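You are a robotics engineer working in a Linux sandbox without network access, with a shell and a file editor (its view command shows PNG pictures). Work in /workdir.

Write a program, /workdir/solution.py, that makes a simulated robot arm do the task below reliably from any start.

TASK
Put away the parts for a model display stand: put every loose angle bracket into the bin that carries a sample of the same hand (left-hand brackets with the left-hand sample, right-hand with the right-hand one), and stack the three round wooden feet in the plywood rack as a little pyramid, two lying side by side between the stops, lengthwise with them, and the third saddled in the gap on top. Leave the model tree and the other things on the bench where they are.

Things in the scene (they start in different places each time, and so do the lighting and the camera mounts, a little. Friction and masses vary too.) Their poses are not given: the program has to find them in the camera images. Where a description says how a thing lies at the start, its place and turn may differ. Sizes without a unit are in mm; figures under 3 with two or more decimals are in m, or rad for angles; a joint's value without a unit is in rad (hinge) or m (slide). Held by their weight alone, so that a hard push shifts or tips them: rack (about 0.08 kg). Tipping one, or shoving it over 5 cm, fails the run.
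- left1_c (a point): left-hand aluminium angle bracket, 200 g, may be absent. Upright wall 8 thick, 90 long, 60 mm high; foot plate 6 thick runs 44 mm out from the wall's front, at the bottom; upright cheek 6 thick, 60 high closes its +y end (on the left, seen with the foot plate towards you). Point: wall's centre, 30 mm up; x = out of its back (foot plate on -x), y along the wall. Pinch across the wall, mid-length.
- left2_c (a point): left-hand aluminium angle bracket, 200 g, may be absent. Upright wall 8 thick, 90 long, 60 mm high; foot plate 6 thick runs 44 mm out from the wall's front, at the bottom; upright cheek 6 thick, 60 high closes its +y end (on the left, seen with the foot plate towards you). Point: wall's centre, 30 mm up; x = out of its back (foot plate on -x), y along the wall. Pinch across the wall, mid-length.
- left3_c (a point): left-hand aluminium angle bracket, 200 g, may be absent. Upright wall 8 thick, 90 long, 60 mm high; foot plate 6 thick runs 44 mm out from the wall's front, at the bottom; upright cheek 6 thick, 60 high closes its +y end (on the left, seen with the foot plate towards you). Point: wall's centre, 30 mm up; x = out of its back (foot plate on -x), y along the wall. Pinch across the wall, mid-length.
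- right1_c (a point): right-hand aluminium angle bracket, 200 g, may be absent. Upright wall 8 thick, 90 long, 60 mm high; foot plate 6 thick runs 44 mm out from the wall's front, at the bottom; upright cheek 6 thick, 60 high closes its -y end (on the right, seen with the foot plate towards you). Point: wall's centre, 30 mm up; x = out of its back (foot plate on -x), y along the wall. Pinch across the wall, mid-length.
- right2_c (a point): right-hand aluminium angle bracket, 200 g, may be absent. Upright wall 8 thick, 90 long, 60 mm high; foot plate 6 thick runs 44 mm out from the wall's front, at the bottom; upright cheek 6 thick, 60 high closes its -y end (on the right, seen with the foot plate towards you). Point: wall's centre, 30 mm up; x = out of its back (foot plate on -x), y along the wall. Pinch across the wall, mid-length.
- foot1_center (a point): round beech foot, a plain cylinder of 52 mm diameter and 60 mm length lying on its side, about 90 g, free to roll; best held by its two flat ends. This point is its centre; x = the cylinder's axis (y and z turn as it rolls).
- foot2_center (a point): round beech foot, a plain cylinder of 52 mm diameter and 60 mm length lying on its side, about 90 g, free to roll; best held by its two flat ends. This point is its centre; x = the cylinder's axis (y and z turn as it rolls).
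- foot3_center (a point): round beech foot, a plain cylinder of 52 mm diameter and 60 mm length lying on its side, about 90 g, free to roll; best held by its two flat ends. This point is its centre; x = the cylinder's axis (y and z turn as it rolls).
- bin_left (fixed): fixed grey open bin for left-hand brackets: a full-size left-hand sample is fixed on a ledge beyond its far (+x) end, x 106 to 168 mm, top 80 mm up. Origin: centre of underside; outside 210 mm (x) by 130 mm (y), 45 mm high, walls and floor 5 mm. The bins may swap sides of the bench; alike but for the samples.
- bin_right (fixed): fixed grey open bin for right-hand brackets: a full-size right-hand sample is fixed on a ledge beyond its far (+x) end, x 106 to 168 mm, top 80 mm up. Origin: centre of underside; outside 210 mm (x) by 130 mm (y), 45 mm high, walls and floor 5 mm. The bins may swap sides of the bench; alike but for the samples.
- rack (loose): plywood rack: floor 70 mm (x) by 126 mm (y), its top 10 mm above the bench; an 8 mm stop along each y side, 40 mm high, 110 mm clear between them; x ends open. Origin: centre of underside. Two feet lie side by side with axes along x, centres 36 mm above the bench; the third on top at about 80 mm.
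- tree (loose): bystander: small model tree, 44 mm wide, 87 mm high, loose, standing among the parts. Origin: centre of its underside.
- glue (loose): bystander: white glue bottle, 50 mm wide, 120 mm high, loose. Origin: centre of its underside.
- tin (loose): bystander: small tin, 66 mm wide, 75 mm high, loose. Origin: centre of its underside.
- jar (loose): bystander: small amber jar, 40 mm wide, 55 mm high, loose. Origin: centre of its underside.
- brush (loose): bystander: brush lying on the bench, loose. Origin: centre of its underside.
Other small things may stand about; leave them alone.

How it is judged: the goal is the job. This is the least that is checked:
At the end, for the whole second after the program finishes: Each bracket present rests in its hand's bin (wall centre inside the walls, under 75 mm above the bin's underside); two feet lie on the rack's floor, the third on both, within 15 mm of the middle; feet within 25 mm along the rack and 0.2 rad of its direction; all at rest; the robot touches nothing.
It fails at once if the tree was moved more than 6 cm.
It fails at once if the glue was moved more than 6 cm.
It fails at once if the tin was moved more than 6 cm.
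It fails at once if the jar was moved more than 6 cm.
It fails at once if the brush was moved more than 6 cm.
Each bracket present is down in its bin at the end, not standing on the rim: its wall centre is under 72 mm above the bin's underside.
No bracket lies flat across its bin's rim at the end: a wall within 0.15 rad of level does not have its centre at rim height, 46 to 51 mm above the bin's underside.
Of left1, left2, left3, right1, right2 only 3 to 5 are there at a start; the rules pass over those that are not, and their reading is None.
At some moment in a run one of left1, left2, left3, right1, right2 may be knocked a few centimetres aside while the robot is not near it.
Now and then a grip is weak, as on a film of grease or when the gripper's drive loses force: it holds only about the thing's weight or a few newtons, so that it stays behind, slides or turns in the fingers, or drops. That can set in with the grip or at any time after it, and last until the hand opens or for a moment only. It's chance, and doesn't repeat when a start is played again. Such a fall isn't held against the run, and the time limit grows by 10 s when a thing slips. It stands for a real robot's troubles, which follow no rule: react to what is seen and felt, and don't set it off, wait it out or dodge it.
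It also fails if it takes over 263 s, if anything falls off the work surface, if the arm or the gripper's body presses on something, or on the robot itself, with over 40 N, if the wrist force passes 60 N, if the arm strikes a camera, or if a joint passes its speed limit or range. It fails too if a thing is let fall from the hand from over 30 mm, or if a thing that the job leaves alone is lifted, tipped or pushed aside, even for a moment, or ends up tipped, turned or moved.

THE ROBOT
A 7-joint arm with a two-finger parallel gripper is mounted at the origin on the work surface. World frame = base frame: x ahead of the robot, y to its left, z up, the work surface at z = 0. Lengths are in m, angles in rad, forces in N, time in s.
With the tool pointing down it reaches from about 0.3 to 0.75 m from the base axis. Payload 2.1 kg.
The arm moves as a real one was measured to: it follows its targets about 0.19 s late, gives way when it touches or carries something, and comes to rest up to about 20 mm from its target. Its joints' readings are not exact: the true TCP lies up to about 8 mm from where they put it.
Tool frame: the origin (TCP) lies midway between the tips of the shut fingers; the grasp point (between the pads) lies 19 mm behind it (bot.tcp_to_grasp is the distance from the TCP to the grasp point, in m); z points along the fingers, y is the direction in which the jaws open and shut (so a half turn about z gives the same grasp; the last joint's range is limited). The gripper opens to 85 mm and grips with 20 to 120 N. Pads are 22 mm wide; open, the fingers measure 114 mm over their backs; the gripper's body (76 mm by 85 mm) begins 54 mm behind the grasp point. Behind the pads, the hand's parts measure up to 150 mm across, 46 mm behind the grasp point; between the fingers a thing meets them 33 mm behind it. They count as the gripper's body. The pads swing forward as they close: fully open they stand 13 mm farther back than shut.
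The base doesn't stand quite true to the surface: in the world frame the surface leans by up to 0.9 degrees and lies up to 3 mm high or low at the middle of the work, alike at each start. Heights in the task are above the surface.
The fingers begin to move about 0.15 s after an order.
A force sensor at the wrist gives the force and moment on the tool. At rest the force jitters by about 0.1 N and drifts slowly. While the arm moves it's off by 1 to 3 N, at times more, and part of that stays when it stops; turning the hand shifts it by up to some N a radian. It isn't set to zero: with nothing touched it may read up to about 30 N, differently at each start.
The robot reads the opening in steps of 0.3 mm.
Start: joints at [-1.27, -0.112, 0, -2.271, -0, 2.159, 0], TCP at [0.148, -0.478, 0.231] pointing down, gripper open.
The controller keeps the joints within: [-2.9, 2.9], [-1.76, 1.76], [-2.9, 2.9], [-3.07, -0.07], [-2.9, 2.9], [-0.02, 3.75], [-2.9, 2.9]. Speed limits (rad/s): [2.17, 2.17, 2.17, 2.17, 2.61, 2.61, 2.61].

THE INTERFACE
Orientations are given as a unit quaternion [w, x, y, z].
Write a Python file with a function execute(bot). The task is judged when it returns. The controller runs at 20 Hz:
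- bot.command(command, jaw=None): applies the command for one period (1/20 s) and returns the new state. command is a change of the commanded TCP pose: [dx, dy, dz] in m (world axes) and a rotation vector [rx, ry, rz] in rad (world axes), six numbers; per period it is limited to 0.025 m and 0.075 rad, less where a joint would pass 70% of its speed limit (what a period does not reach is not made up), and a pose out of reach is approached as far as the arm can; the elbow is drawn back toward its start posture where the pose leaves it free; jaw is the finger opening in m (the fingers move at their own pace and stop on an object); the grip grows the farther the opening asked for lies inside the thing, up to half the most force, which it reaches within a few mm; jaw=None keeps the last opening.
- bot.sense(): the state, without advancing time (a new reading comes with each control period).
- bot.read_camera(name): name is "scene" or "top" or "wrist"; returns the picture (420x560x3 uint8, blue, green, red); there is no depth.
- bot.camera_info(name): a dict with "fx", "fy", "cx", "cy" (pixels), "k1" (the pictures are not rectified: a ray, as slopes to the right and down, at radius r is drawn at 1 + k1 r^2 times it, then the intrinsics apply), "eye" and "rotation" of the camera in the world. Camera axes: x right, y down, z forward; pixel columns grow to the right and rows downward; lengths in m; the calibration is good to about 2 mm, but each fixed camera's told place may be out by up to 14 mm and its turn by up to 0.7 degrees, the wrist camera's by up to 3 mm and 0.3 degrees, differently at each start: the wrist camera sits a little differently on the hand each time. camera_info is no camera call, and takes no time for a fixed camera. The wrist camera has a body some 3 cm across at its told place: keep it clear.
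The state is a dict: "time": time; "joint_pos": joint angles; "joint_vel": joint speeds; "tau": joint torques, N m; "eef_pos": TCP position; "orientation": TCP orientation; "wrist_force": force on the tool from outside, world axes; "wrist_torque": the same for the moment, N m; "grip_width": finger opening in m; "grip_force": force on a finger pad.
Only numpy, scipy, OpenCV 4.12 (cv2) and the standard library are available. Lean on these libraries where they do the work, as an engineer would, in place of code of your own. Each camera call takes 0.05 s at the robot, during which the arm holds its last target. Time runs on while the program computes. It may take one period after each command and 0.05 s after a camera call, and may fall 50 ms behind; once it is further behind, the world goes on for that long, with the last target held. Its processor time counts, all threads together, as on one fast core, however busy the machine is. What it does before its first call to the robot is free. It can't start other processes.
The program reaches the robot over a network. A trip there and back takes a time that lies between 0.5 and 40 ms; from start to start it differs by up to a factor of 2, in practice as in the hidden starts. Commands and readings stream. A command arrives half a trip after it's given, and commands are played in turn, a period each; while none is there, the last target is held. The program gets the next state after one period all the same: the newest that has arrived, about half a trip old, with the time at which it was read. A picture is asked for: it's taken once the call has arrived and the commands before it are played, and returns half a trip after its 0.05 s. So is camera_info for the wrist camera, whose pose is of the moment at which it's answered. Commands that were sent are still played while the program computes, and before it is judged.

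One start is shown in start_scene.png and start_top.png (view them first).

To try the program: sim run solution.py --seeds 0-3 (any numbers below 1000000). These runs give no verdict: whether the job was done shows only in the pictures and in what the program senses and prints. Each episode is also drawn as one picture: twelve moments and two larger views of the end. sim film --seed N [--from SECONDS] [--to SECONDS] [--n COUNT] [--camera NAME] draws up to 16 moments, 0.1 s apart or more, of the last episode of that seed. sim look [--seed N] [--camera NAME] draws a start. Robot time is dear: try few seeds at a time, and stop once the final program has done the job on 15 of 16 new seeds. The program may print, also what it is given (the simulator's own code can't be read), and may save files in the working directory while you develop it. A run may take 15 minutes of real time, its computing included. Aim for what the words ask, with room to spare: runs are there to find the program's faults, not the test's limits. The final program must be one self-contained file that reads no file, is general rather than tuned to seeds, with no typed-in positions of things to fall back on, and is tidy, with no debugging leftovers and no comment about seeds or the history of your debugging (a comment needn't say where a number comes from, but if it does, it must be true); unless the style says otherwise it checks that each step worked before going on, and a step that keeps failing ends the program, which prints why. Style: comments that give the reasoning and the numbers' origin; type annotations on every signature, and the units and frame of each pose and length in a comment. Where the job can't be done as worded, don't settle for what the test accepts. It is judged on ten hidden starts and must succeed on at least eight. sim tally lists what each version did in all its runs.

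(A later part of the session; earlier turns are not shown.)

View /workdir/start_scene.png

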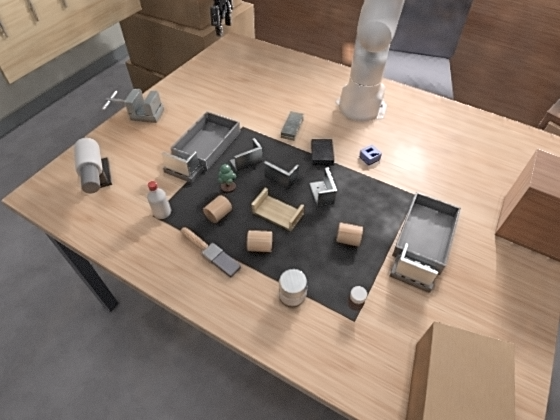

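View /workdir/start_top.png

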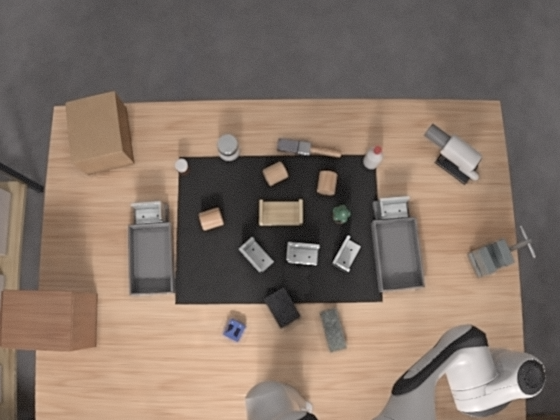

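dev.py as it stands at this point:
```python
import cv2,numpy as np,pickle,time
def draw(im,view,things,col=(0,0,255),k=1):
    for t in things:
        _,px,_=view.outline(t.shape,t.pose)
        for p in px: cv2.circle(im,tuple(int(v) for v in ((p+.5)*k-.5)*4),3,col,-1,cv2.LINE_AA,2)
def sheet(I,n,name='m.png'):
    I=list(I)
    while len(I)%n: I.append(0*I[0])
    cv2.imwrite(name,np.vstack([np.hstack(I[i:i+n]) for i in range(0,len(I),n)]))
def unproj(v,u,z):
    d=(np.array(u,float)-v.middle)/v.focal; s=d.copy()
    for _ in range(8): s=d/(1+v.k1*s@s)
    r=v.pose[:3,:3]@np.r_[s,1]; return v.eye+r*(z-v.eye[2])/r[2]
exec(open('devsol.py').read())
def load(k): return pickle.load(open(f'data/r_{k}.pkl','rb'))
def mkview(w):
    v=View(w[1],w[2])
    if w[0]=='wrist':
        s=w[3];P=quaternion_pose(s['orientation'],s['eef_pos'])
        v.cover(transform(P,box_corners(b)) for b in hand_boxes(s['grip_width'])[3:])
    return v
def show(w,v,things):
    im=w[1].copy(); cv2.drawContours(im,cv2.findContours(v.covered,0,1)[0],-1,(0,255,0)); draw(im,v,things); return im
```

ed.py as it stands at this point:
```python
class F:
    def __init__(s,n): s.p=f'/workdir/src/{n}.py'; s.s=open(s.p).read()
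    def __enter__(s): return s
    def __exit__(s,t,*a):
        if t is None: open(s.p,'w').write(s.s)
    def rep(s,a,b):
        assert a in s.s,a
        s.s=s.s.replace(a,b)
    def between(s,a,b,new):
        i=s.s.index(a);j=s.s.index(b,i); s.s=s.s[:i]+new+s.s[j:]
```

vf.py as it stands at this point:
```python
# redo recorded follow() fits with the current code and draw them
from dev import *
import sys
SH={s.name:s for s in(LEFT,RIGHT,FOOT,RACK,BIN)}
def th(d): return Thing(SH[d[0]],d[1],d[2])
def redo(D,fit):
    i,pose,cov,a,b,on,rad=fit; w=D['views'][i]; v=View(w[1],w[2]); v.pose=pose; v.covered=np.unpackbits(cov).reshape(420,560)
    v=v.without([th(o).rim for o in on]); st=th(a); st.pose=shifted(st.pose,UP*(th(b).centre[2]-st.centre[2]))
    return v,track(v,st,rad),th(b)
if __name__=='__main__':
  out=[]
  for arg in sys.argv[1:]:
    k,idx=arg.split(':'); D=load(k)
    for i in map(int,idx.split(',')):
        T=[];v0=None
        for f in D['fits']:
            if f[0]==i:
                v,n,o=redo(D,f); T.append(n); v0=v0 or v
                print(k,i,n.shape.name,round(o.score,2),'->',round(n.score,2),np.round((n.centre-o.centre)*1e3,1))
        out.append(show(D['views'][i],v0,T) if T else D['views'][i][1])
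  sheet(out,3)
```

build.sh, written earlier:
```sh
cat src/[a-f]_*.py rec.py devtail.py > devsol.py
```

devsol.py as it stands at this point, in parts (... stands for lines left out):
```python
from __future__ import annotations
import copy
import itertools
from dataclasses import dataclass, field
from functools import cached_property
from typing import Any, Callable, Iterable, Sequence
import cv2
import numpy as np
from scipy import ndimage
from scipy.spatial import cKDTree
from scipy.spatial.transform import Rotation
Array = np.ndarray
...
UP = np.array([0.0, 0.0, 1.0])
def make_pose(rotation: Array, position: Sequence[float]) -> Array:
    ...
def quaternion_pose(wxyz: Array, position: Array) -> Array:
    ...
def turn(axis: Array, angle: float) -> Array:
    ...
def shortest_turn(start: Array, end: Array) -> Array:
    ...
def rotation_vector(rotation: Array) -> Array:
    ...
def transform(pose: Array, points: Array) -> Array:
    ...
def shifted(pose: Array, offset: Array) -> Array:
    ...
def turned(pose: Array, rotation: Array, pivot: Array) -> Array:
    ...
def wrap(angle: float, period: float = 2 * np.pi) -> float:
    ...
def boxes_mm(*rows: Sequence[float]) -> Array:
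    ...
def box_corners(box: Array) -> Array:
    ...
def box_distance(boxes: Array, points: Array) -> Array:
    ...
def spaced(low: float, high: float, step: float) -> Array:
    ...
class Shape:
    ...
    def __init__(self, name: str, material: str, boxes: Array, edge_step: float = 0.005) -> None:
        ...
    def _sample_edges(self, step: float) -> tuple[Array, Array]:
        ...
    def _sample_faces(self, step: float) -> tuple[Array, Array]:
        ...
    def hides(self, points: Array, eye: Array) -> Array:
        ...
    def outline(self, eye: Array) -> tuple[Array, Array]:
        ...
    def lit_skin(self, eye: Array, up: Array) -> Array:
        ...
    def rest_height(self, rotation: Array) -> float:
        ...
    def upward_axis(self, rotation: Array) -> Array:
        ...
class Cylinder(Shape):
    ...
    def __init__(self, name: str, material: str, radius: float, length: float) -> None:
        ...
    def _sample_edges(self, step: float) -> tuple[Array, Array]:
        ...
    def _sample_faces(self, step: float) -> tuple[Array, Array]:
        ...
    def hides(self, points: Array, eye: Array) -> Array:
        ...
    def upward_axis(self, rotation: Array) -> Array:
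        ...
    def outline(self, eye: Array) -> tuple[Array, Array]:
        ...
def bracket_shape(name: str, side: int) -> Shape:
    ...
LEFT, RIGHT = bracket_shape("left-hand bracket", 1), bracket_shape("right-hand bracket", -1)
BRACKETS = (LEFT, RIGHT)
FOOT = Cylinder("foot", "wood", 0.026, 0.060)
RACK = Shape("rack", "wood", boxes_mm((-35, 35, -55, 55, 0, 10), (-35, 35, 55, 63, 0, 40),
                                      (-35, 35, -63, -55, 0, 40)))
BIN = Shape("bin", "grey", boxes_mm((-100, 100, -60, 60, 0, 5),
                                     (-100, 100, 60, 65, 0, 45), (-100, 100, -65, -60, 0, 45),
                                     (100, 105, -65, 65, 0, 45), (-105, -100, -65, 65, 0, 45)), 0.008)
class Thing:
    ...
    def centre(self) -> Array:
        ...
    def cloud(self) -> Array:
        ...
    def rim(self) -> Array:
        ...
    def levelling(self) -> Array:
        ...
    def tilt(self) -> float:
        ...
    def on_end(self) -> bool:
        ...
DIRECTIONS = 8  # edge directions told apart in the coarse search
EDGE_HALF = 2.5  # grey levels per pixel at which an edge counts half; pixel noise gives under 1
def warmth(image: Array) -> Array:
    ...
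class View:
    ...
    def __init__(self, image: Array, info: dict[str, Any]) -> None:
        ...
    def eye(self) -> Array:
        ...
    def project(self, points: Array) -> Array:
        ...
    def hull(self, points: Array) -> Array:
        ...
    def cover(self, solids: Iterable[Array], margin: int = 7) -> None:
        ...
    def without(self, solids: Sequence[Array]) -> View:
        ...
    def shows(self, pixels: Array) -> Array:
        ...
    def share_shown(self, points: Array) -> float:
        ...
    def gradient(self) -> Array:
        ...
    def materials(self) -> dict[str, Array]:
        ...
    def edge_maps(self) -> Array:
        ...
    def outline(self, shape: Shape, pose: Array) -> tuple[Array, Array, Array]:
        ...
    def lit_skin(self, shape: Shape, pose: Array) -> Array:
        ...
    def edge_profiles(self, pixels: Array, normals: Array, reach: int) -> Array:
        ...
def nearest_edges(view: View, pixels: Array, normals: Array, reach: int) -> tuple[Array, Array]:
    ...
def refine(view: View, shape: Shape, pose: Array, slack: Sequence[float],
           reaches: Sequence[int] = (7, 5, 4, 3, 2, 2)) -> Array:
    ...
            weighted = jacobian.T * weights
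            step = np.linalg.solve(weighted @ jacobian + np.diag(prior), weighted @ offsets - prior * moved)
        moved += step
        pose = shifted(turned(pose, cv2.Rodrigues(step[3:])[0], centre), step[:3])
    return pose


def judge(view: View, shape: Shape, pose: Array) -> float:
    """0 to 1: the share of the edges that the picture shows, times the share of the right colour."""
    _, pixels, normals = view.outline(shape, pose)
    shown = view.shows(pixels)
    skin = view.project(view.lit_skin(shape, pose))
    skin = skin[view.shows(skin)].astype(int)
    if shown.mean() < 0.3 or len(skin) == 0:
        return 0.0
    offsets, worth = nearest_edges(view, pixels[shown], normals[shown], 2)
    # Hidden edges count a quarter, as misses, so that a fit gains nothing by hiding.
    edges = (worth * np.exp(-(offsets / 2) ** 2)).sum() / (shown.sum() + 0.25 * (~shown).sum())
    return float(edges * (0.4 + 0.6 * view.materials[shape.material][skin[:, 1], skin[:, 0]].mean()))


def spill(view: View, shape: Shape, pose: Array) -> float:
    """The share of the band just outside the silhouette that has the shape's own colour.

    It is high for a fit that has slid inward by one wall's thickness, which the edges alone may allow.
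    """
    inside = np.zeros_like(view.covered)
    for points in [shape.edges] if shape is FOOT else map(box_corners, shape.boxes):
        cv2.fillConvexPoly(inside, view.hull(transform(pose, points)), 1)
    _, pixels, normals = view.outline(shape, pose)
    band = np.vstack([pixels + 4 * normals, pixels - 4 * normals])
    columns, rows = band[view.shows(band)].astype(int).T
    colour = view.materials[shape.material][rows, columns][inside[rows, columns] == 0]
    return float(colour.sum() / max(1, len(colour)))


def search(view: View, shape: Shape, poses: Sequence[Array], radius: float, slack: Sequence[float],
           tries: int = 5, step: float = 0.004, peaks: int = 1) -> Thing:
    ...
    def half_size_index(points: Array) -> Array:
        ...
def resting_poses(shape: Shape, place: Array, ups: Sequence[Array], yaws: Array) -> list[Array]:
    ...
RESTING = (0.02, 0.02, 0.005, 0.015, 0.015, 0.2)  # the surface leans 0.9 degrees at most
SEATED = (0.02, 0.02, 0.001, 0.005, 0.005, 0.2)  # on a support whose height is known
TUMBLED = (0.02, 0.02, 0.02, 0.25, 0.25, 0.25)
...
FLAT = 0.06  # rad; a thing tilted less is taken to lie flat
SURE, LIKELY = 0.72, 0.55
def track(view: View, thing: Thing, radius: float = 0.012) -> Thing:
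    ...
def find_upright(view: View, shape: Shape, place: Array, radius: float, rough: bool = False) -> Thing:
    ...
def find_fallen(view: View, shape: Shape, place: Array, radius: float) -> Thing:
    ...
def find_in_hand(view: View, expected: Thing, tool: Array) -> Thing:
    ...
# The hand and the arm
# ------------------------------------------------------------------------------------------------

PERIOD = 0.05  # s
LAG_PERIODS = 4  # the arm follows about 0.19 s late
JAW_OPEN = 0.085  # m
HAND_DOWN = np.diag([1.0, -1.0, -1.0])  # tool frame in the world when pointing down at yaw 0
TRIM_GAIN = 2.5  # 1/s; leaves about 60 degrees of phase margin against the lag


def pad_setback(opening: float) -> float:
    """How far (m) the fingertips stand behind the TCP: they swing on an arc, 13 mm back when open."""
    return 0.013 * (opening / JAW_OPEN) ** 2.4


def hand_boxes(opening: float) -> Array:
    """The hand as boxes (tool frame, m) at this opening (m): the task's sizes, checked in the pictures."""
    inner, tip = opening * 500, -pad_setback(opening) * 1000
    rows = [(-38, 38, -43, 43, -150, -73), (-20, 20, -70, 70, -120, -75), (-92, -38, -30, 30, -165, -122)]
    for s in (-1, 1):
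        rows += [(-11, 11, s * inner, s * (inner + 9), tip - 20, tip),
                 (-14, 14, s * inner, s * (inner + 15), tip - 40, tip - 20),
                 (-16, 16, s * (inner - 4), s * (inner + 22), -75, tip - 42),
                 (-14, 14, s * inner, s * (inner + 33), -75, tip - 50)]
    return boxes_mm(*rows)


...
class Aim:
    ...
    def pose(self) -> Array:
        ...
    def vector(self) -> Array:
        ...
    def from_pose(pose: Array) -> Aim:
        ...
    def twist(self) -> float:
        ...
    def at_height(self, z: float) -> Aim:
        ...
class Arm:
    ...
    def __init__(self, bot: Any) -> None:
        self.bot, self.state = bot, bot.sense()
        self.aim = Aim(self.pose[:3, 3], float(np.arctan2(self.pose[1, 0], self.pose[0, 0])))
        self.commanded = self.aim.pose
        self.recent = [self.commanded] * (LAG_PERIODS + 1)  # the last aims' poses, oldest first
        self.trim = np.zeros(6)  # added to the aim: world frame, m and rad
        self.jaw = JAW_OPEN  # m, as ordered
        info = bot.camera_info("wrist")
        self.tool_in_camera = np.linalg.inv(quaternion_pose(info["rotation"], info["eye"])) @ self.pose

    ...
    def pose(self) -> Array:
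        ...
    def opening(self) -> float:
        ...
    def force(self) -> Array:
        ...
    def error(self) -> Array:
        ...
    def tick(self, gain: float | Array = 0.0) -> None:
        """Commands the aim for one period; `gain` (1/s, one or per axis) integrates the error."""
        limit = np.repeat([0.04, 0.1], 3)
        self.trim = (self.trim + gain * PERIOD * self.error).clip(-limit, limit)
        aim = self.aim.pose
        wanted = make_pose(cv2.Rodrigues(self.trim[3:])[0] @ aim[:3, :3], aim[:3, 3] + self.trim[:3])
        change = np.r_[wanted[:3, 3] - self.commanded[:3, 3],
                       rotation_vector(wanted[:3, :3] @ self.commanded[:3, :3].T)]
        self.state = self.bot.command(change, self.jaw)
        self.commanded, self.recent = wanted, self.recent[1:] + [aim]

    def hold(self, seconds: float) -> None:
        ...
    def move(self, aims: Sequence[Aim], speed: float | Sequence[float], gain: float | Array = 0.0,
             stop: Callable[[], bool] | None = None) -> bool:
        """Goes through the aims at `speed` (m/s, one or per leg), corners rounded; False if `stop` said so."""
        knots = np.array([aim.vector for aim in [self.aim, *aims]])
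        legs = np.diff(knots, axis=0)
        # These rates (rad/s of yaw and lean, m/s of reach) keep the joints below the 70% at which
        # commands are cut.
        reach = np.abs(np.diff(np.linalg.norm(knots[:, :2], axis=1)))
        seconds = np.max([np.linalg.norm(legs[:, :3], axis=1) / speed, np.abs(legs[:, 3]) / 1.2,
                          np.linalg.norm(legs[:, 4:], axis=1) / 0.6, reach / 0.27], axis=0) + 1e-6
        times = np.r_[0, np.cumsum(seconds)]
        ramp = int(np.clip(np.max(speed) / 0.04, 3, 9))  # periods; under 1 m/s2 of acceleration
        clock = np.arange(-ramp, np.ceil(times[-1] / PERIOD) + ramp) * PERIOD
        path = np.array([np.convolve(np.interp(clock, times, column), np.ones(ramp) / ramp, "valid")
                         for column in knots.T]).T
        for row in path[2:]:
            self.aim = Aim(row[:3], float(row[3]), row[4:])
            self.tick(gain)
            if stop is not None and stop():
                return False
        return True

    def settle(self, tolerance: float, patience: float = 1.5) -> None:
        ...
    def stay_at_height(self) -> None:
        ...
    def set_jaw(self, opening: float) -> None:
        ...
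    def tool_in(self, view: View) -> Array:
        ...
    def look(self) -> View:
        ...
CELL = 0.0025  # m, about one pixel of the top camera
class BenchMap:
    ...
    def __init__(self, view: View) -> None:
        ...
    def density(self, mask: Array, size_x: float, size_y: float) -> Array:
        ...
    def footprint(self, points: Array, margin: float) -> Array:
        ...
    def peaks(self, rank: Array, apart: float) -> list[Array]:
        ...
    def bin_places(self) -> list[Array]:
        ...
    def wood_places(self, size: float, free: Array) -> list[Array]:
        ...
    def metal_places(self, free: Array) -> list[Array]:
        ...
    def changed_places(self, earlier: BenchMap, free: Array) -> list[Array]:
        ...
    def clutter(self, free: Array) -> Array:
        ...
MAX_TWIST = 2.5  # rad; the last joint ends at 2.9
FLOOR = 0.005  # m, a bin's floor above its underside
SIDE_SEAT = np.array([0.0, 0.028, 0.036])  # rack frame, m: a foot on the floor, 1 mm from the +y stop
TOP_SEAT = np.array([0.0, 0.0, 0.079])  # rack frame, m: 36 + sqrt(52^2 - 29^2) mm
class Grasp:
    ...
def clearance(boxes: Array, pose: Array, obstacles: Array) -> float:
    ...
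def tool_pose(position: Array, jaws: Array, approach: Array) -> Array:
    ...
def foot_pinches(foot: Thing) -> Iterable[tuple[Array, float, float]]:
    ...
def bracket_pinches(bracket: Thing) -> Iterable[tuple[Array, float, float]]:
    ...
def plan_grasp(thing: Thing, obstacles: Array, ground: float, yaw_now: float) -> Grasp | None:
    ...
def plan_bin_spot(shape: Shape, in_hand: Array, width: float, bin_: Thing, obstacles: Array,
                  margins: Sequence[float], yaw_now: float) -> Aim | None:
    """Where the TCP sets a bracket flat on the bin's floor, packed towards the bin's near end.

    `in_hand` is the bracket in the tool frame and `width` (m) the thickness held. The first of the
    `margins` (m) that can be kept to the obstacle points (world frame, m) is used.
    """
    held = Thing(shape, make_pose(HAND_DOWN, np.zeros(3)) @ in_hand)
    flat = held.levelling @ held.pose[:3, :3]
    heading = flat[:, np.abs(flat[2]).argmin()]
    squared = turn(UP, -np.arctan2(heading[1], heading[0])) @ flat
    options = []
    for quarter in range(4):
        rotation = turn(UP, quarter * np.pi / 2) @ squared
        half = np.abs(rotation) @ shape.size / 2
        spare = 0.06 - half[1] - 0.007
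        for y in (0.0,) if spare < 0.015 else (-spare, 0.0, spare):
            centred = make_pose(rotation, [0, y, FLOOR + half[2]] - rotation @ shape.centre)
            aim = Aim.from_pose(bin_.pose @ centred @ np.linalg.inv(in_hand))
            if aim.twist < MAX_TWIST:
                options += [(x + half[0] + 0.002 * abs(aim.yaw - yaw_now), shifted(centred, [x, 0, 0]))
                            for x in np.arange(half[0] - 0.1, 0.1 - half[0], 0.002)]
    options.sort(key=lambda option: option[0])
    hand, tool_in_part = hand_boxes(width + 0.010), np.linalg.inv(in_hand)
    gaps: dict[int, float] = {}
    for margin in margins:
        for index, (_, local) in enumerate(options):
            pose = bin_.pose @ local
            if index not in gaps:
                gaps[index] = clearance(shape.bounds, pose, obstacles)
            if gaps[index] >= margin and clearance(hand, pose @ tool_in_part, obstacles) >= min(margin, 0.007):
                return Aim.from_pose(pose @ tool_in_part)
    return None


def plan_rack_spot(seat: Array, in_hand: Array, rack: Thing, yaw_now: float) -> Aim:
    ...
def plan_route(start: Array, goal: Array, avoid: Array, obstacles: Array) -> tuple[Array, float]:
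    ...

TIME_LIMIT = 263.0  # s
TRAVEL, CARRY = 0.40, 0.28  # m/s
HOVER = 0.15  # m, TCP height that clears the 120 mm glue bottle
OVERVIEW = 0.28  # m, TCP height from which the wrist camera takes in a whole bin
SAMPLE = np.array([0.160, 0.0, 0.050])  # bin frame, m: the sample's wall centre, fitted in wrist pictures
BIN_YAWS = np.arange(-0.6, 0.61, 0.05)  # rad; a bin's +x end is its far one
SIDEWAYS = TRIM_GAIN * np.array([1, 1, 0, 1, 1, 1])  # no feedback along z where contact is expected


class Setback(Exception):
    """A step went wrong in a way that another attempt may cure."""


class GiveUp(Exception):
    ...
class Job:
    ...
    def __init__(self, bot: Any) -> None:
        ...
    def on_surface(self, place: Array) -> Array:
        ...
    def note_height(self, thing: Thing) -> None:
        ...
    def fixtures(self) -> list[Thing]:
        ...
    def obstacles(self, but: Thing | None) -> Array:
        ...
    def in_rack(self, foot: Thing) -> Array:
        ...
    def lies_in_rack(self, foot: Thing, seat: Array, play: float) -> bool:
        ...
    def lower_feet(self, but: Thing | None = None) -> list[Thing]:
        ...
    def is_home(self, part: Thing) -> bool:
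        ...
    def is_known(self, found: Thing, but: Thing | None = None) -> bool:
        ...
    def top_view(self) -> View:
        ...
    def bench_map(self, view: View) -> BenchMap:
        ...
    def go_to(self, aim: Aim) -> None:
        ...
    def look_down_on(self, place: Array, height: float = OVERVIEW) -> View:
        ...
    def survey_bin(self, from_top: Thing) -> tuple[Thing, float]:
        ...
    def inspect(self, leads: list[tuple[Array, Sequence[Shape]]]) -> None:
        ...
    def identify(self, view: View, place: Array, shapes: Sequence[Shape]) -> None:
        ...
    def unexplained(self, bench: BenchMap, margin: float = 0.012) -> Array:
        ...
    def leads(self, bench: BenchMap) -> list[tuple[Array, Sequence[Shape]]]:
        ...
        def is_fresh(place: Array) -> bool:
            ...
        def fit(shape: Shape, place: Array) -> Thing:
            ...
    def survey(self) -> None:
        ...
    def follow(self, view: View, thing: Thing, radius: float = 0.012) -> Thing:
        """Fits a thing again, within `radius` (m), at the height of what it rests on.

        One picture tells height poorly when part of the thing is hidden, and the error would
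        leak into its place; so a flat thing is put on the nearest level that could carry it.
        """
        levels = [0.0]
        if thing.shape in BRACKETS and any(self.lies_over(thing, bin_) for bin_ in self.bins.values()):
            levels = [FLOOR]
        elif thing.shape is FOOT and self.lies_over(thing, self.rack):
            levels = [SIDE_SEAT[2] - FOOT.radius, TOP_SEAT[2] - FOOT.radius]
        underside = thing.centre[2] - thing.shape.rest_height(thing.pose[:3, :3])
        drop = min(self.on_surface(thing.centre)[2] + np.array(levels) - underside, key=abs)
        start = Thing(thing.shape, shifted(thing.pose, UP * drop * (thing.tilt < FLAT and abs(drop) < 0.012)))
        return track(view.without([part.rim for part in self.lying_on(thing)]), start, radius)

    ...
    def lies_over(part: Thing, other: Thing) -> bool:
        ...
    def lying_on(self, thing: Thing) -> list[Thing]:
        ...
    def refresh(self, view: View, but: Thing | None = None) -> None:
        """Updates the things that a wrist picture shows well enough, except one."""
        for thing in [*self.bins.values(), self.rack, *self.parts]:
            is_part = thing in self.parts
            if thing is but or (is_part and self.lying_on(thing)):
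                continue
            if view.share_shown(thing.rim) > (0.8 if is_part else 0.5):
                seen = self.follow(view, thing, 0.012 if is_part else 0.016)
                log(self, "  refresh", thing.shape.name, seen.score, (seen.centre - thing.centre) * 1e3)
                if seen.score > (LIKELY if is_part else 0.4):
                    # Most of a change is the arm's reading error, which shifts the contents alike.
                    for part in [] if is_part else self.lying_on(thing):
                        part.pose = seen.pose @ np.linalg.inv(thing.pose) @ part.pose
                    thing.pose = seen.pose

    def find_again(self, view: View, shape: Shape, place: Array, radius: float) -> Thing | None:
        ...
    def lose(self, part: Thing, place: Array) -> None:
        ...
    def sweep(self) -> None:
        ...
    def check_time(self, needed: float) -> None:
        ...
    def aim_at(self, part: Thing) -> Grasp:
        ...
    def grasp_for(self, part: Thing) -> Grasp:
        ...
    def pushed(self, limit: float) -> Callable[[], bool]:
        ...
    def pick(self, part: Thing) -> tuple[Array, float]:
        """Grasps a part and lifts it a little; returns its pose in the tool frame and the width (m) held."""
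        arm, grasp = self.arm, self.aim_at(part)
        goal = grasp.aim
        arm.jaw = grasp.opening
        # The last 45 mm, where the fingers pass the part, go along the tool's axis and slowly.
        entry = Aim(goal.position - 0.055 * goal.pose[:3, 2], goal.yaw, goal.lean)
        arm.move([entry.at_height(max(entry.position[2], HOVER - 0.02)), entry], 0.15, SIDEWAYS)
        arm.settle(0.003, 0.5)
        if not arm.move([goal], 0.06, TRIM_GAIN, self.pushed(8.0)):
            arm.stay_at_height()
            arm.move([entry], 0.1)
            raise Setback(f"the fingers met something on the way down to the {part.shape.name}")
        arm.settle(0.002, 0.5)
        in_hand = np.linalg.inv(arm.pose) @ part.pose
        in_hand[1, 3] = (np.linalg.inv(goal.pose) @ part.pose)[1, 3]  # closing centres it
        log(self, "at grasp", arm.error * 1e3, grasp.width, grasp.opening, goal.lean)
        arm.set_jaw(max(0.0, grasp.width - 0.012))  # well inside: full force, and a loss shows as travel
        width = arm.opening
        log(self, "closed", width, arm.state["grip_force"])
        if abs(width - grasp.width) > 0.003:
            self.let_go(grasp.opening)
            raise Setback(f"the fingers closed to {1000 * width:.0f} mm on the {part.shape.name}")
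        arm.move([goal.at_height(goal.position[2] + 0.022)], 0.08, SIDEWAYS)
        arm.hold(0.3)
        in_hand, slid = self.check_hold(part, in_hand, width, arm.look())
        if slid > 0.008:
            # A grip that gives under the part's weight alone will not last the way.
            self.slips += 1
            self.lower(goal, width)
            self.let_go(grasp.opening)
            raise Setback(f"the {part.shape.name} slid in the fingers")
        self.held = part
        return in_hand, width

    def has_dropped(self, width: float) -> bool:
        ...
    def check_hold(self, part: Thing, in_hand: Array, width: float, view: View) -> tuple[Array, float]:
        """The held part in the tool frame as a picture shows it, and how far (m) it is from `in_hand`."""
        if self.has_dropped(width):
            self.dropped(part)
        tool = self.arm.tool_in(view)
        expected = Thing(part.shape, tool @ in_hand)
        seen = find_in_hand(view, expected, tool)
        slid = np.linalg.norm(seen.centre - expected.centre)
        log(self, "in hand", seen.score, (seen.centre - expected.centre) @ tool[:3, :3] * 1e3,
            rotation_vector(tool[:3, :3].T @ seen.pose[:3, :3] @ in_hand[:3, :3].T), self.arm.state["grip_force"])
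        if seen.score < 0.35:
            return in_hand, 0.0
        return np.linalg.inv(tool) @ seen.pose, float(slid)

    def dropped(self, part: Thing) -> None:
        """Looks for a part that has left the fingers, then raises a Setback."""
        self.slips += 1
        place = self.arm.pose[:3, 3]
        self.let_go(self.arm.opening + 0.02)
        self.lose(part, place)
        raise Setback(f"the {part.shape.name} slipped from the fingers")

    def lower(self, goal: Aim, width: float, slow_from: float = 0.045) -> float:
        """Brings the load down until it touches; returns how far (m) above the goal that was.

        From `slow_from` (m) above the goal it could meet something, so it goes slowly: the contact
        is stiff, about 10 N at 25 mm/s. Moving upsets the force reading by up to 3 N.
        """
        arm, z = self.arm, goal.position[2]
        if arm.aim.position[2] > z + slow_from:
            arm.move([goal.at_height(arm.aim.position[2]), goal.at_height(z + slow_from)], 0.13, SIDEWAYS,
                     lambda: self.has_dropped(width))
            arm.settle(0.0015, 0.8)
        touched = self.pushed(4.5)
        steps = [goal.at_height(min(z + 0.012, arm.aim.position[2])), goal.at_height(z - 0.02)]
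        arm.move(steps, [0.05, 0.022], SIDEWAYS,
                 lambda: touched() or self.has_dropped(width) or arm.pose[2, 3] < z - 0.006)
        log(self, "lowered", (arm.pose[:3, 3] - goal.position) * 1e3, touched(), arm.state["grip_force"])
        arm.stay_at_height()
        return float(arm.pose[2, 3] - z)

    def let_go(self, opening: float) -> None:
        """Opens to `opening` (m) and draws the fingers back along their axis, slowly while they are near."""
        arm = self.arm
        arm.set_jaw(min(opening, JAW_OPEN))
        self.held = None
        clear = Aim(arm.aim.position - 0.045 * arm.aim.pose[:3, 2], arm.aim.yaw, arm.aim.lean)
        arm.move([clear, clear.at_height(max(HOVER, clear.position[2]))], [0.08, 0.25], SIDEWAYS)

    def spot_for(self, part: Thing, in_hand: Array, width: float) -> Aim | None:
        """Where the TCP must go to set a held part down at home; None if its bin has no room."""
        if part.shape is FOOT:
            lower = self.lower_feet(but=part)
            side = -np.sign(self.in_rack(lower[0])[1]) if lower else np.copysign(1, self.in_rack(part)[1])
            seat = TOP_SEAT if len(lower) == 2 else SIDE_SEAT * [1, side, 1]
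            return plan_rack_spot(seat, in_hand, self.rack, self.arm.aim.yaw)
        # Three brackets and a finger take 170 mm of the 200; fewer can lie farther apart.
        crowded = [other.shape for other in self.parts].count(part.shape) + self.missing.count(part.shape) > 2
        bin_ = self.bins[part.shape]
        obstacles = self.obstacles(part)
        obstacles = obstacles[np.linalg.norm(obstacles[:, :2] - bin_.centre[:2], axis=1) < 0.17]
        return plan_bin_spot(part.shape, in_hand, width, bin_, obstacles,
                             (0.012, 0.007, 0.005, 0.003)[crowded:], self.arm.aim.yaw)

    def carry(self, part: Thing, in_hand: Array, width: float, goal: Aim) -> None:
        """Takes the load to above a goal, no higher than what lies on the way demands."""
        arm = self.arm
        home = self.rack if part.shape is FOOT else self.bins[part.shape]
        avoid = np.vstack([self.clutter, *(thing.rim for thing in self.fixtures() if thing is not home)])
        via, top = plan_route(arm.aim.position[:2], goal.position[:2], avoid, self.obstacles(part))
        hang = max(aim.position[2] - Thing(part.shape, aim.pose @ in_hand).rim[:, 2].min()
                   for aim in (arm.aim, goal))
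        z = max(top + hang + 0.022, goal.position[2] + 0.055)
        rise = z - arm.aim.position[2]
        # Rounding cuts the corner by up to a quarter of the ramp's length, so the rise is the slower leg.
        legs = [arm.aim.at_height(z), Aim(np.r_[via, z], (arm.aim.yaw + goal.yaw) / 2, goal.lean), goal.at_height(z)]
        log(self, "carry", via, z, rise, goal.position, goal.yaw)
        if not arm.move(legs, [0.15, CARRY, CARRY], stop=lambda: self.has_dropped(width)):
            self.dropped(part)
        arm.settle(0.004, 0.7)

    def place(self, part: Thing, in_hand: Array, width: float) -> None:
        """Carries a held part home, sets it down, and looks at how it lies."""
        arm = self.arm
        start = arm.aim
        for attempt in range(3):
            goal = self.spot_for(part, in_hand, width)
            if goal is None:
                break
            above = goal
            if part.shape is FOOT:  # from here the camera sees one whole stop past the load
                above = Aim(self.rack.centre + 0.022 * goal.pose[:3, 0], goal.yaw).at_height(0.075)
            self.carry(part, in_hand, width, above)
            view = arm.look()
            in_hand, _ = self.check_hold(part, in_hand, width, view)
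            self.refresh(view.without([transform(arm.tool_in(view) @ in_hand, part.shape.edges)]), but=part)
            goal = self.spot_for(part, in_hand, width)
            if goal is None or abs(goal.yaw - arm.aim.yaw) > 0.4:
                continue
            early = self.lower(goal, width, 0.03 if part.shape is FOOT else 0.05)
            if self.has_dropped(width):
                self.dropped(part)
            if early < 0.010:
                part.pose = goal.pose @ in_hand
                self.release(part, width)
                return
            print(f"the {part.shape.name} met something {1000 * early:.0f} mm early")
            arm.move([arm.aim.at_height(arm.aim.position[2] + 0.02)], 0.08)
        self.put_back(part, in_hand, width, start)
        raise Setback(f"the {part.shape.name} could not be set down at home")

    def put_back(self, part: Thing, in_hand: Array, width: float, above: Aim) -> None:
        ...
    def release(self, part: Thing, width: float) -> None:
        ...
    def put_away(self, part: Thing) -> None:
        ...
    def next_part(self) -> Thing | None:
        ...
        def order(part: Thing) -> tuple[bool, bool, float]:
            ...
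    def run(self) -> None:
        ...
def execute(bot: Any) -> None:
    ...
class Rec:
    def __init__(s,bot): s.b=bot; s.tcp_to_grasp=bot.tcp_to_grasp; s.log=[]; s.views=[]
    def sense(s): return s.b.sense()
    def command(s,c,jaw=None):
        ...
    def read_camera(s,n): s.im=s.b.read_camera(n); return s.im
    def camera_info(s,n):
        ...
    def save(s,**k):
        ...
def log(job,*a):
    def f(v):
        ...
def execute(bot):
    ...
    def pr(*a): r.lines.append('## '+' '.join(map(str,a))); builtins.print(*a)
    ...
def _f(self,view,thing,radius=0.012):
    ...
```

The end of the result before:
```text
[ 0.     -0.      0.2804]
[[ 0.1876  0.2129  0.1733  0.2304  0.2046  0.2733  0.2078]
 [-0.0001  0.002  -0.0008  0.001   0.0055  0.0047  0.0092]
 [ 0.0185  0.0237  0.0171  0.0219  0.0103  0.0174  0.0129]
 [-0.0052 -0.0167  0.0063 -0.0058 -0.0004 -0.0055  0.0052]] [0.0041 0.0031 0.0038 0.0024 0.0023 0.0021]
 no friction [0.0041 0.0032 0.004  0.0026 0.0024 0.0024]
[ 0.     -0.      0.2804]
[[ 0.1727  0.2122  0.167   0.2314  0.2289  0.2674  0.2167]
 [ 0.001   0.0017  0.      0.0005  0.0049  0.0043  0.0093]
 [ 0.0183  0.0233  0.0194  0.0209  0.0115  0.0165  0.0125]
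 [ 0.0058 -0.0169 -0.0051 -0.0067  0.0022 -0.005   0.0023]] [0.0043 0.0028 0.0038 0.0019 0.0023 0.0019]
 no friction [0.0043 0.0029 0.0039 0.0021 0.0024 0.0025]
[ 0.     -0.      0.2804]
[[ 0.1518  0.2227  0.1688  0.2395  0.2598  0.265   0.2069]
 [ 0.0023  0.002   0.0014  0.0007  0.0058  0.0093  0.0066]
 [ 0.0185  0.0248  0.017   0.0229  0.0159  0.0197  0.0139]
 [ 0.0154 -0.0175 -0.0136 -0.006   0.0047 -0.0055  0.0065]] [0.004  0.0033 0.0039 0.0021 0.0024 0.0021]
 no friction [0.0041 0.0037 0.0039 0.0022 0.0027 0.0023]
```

```bash
cd /workdir; cat > t7.py <<'E'
from dev import *
out=[]
for k,i in(('e0139',21),('e0139',22),('e0139',30),('068e2',30),('068e2',34),('aebd5',28)):
    w=load(k)['views'][i]; v=mkview(w); s=w[3]; P=quaternion_pose(s['orientation'],s['eef_pos'])
    t=find_in_hand(v,Thing(FOOT,P@make_pose(turn(UP,np.pi/2),[0,0,-.018])),P)
    v.covered[:]=0; t2=find_in_hand(v,t,P)
    print(t.score,(transform(np.linalg.inv(P),t.centre)*1e3).round(1),t2.score,(transform(np.linalg.inv(P),t2.centre)*1e3).round(1))
    im=cv2.resize(w[1],None,fx=2.2,fy=2.2,interpolation=cv2.INTER_CUBIC); draw(im,v,[t],k=2.2); out.append(im[450:,240:880])
sheet(out,3)
E
python t7.py
```

View /workdir/m.png

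```text
0.8618666314942615 [  0.2   0.3 -16.7] 0.8895804000443587 [  0.2   0.3 -16.6]
0.8399355681745839 [  0.5   0.4 -15.8] 0.8688756235033506 [  0.5   0.4 -15.9]
0.8575092477577195 [ -0.1   0.  -15.3] 0.8809023159216423 [ -0.1   0.  -15.2]
0.7627244094123609 [  0.2   2.5 -18. ] 0.8513138749955923 [  0.3   2.5 -17.8]
0.7991406295836746 [ -1.7   2.6 -14.3] 0.8529560269816158 [ -1.6   2.6 -14.1]
0.860770916513148 [ -4.3  -0.2 -18. ] 0.8926642630679187 [ -4.3  -0.2 -18.1]
```

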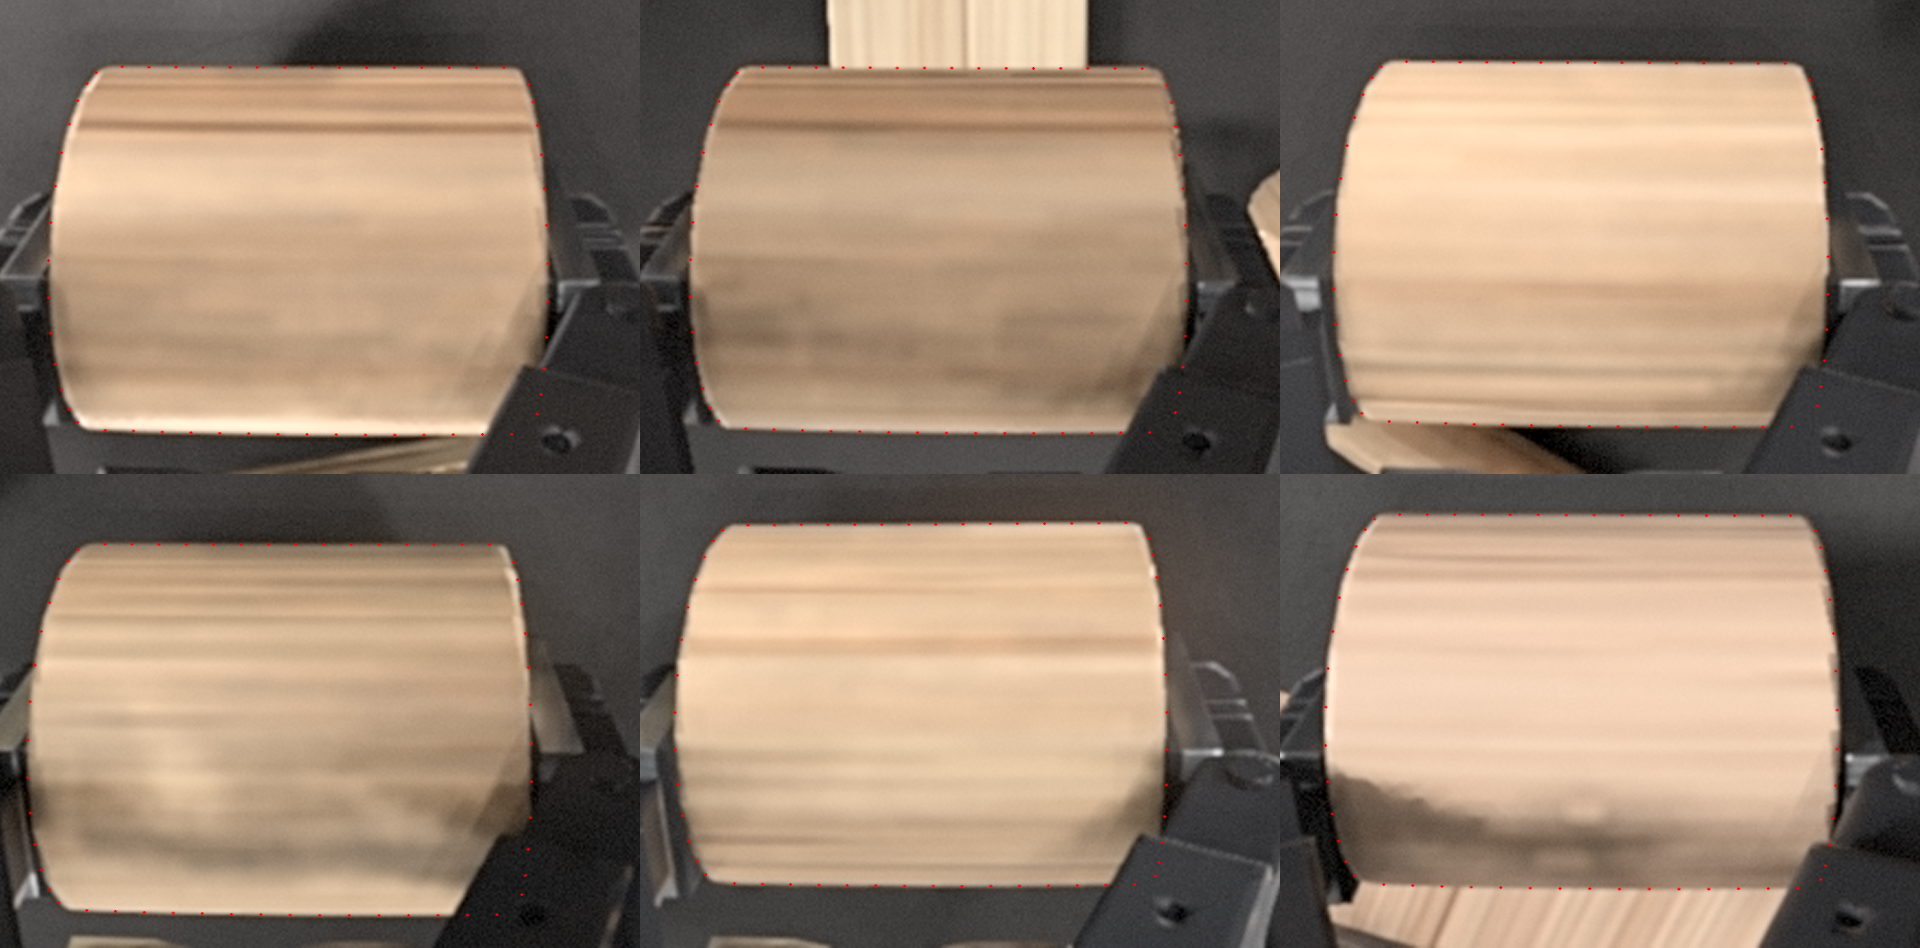

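```bash
cd /workdir; python - <<'E'
from ed import F
with F('b_vision') as f:
    f.between("def judge(","def spill(",'''def colour_match(view: View, shape: Shape, pose: Array) -> float:
    """The share of the shape's upward faces that has its material's colour in the picture."""
    skin = view.project(view.lit_skin(shape, pose))
    columns, rows = skin[view.shows(skin)].astype(int).T
    return float(view.materials[shape.material][rows, columns].sum() / max(1, len(rows)))


def judge(view: View, shape: Shape, pose: Array) -> float:
    """0 to 1: the share of the edges that the picture shows, less for faces of the wrong colour."""
    _, pixels, normals = view.outline(shape, pose)
    shown = view.shows(pixels)
    if shown.sum() < 20:
        return 0.0
    offsets, worth = nearest_edges(view, pixels[shown], normals[shown], 2)
    # Hidden edges count as a small miss, so that a fit gains nothing by hiding.
    edges = (worth * np.exp(-(offsets / 2) ** 2)).sum() / (shown.sum() + 0.2 * (~shown).sum())
    return float(edges * (0.4 + 0.6 * colour_match(view, shape, pose)))


''')
with F('c_arm') as f:
    f.between("        rows += [(-11","                 (-16, 16",'''        rows += [(-11, 11, s * inner, s * (inner + 14.5), tip - 42, tip),
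''')
    f.rep("TRIM_GAIN = 2.5  # 1/s; leaves about 60 degrees of phase margin against the lag",
          "TRIM_GAIN = 2.5  # 1/s; leaves about 60 degrees of phase margin against the lag\nTRIM_LEAD = 0.14  # s; gives a proportional share of 0.35, which frees sticking joints sooner")
    f.rep('''        limit = np.repeat([0.04, 0.1], 3)
        self.trim = (self.trim + gain * PERIOD * self.error).clip(-limit, limit)
''','''        limit, error = np.repeat([0.04, 0.1], 3), self.error
        self.trim = (self.trim + gain * (PERIOD * error + TRIM_LEAD * (error - self.last_error))).clip(-limit, limit)
        self.last_error = error
''')
    f.rep("        self.jaw = JAW_OPEN  # m, as ordered","        self.last_error = np.zeros(6)\n        self.jaw = JAW_OPEN  # m, as ordered")
    f.rep("        seconds = np.max([np.linalg.norm(legs[:, :3], axis=1) / speed, np.abs(legs[:, 3]) / 1.2,",
"        twist = legs[:, 3] - np.diff(np.arctan2(knots[:, 1], knots[:, 0]))\n        seconds = np.max([np.linalg.norm(legs[:, :3], axis=1) / speed, np.abs(legs[:, 3]) / 1.2, np.abs(twist) / 1.25,")
    f.rep("(rad/s of yaw and lean, m/s of reach)","(rad/s of yaw, last joint and lean; m/s of reach)")
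with F('e_plan') as f:
    f.rep("hand_boxes(width + 0.010)","hand_boxes(width + 0.008)")
    f.rep("min(margin, 0.007)","min(margin, 0.005)")
with F('f_task') as f:
    f.rep("take 170 mm of the 200","take 175 mm of the 200")
    f.rep("(0.012, 0.007, 0.005, 0.003)","(0.012, 0.006, 0.004, 0.002)")
    f.rep("                    0.010)\n        self.let_go","                    0.008)\n        self.let_go")
    f.rep("clear.at_height(max(HOVER, clear.position[2]))], [0.08, 0.25], SIDEWAYS)","clear.at_height(max(HOVER, clear.position[2]))], [0.04, 0.2], SIDEWAYS)")
    f.rep('''        arm.set_jaw(min(opening, JAW_OPEN))
        self.held = None
''','''        arm.set_jaw(min(opening, JAW_OPEN))
        self.held = None
        # On reversing, the joints break away at different times; 12 mm of drift was seen at 80 mm/s.
''')
    f.rep("arm.aim.position - 0.045 * arm.aim.pose","arm.aim.position - 0.04 * arm.aim.pose")
    f.rep("goal.position[2] + 0.022)], 0.08, SIDEWAYS)","goal.position[2] + 0.024)], 0.05, SIDEWAYS)")
    f.between("        touched = self.pushed(4.5)","        log(self, \"lowered\"",'''        touched = self.pushed(4.5)
        steps = [goal.at_height(min(z + 0.012, arm.aim.position[2])), goal.at_height(z - 0.025)]
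        arm.move(steps, [0.04, 0.022], SIDEWAYS,
                 lambda: touched() or self.has_dropped(width) or arm.pose[2, 3] < z - 0.007)
''')
    f.rep("def lower(self, goal: Aim, width: float, slow_from: float = 0.045)","def lower(self, goal: Aim, width: float)")
    f.rep("From `slow_from` (m) above the goal it could meet something, so it goes slowly: the contact\n        is stiff","In the last 55 mm it could meet a rim or another part, so it goes slowly: the contact\n        is stiff")
    f.rep("z + slow_from","z + 0.055"); f.rep(", 0.03 if part.shape is FOOT else 0.05)",")")
    f.rep("goal.position[2] + 0.055)\n        rise","goal.position[2] + 0.06)\n        rise")
    f.rep("from here the camera sees one whole stop past the load","from 170 mm up and 42 mm beyond it, the whole rack shows past the load")
    f.rep("self.rack.centre + 0.022 * goal.pose[:3, 0], goal.yaw).at_height(0.075)","self.rack.centre + 0.042 * goal.pose[:3, 0], goal.yaw).at_height(0.11)")
    f.rep('''            levels = [SIDE_SEAT[2] - FOOT.radius, TOP_SEAT[2] - FOOT.radius]
''','''            levels = [SIDE_SEAT[2] - FOOT.radius, TOP_SEAT[2] - FOOT.radius]
            if all(part is thing or part is self.held for part in self.lying_on(self.rack)):
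                radius = 0.065  # alone in the rack, the least touch rolls it to the other stop
''')
    f.rep("                if seen.score > (LIKELY if is_part else 0.4):","                if seen.score > (SURE if thing.shape is FOOT else LIKELY if is_part else 0.4):")
    f.rep('''            lower = self.lower_feet(but=part)
''','''            lower = self.lower_feet(but=part)
            if any(foot is not part and foot not in lower for foot in self.lying_on(self.rack)):
                return None
''')
    f.rep("None if its bin has no room.","None if there is no room.")
    f.rep("        slid = np.linalg.norm(seen.centre - expected.centre)\n","        slid = (seen.centre - expected.centre) @ tool[:3, 2]\n")
    f.rep("and how far (m) it is from `in_hand`","and how far (m) it slid out from `in_hand`")
    f.rep("        if slid > 0.008:","        if slid > 0.009 or arm.state[\"grip_force\"] < WEAK_GRIP:")
    f.rep("SIDEWAYS =","WEAK_GRIP = 20.0  # N; a sound grip reads about 60\nSIDEWAYS =")
E
sh build.sh; python vf.py e0139:26,27,31 068e2:35,33,31
cat > inj_roll.py <<'E'
def _run(self):
    self.survey(); arm=self.arm
    foot=min((p for p in self.parts if p.shape is FOOT),key=lambda p:np.linalg.norm(p.centre[:2]-[.58,-.12]))
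    ih,w=self.pick(foot)
    a=arm.aim; st=Aim(np.r_[.50,-.15,a.position[2]-.005],0.0)
    arm.move([st],.15); arm.settle(.003)
    def stop():
        if arm.aim.position[0]<.485: arm.jaw=.085
        return False
    arm.move([Aim(st.position+[-.04,0,0],0.),Aim(st.position+[-.08,0,.12],0.)],.1,stop=stop)
    for i in range(8):
        v=arm.look(); t=find_upright(v,FOOT,np.array([.38,-.15,.004]),.1); print(round(arm.state['time'],1),t.centre.round(3),round(t.score,2)); arm.hold(.3)
Job.run=_run
E
cat devsol.py inj_roll.py > x.py; sim run x.py --seeds 0
```

```text
e0139 26 rack 0.41 -> 0.61 [-0.1 -8.2  0.2]
e0139 26 foot 0.89 -> 0.9 [-0.  -0.  -0.3]
e0139 27 rack 0.64 -> 0.68 [ 0. -0.  0.]
e0139 27 foot 0.61 -> 0.61 [ 0.1 -0.1 -0.5]
e0139 31 rack 0.66 -> 0.69 [0.  0.  0.1]
068e2 35 rack 0.45 -> 0.48 [-0.   0.  -0.1]
068e2 35 foot 0.85 -> 0.84 [ 0.  -0.   0.1]
068e2 33 rack 0.59 -> 0.62 [-0. -0. -0.]
068e2 33 foot 0.64 -> 0.65 [0.  0.1 0.3]
068e2 33 foot 0.98 -> 0.98 [ 0.  -0.  -0.2]
068e2 31 rack 0.76 -> 0.79 [0.  0.  0.4]
seed 0: ran (31.93 s, 3.32 s of it while the program computed)
  peaks (forces smoothed over 0.04 s; joint_speed as a share of its limit): {'wrist_N': 4.5, 'joint_speed': 0.54}
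  printed:
    26.8 [ 0.447 -0.158  0.032] 0.98
    27.2 [ 0.448 -0.158  0.032] 0.97
    27.7 [ 0.448 -0.158  0.032] 0.97
    28.2 [ 0.448 -0.158  0.032] 0.97
    28.7 [ 0.448 -0.158  0.032] 0.97
    29.2 [ 0.448 -0.158  0.032] 0.97
    29.7 [ 0.448 -0.158  0.032] 0.97
    30.2 [ 0.448 -0.158  0.032] 0.97
    done: 4 brackets in their bins, the feet stacked
    saved aebd5
seed 0 drawn, picture: /workdir/pics/film_7_0.png
1 run
```

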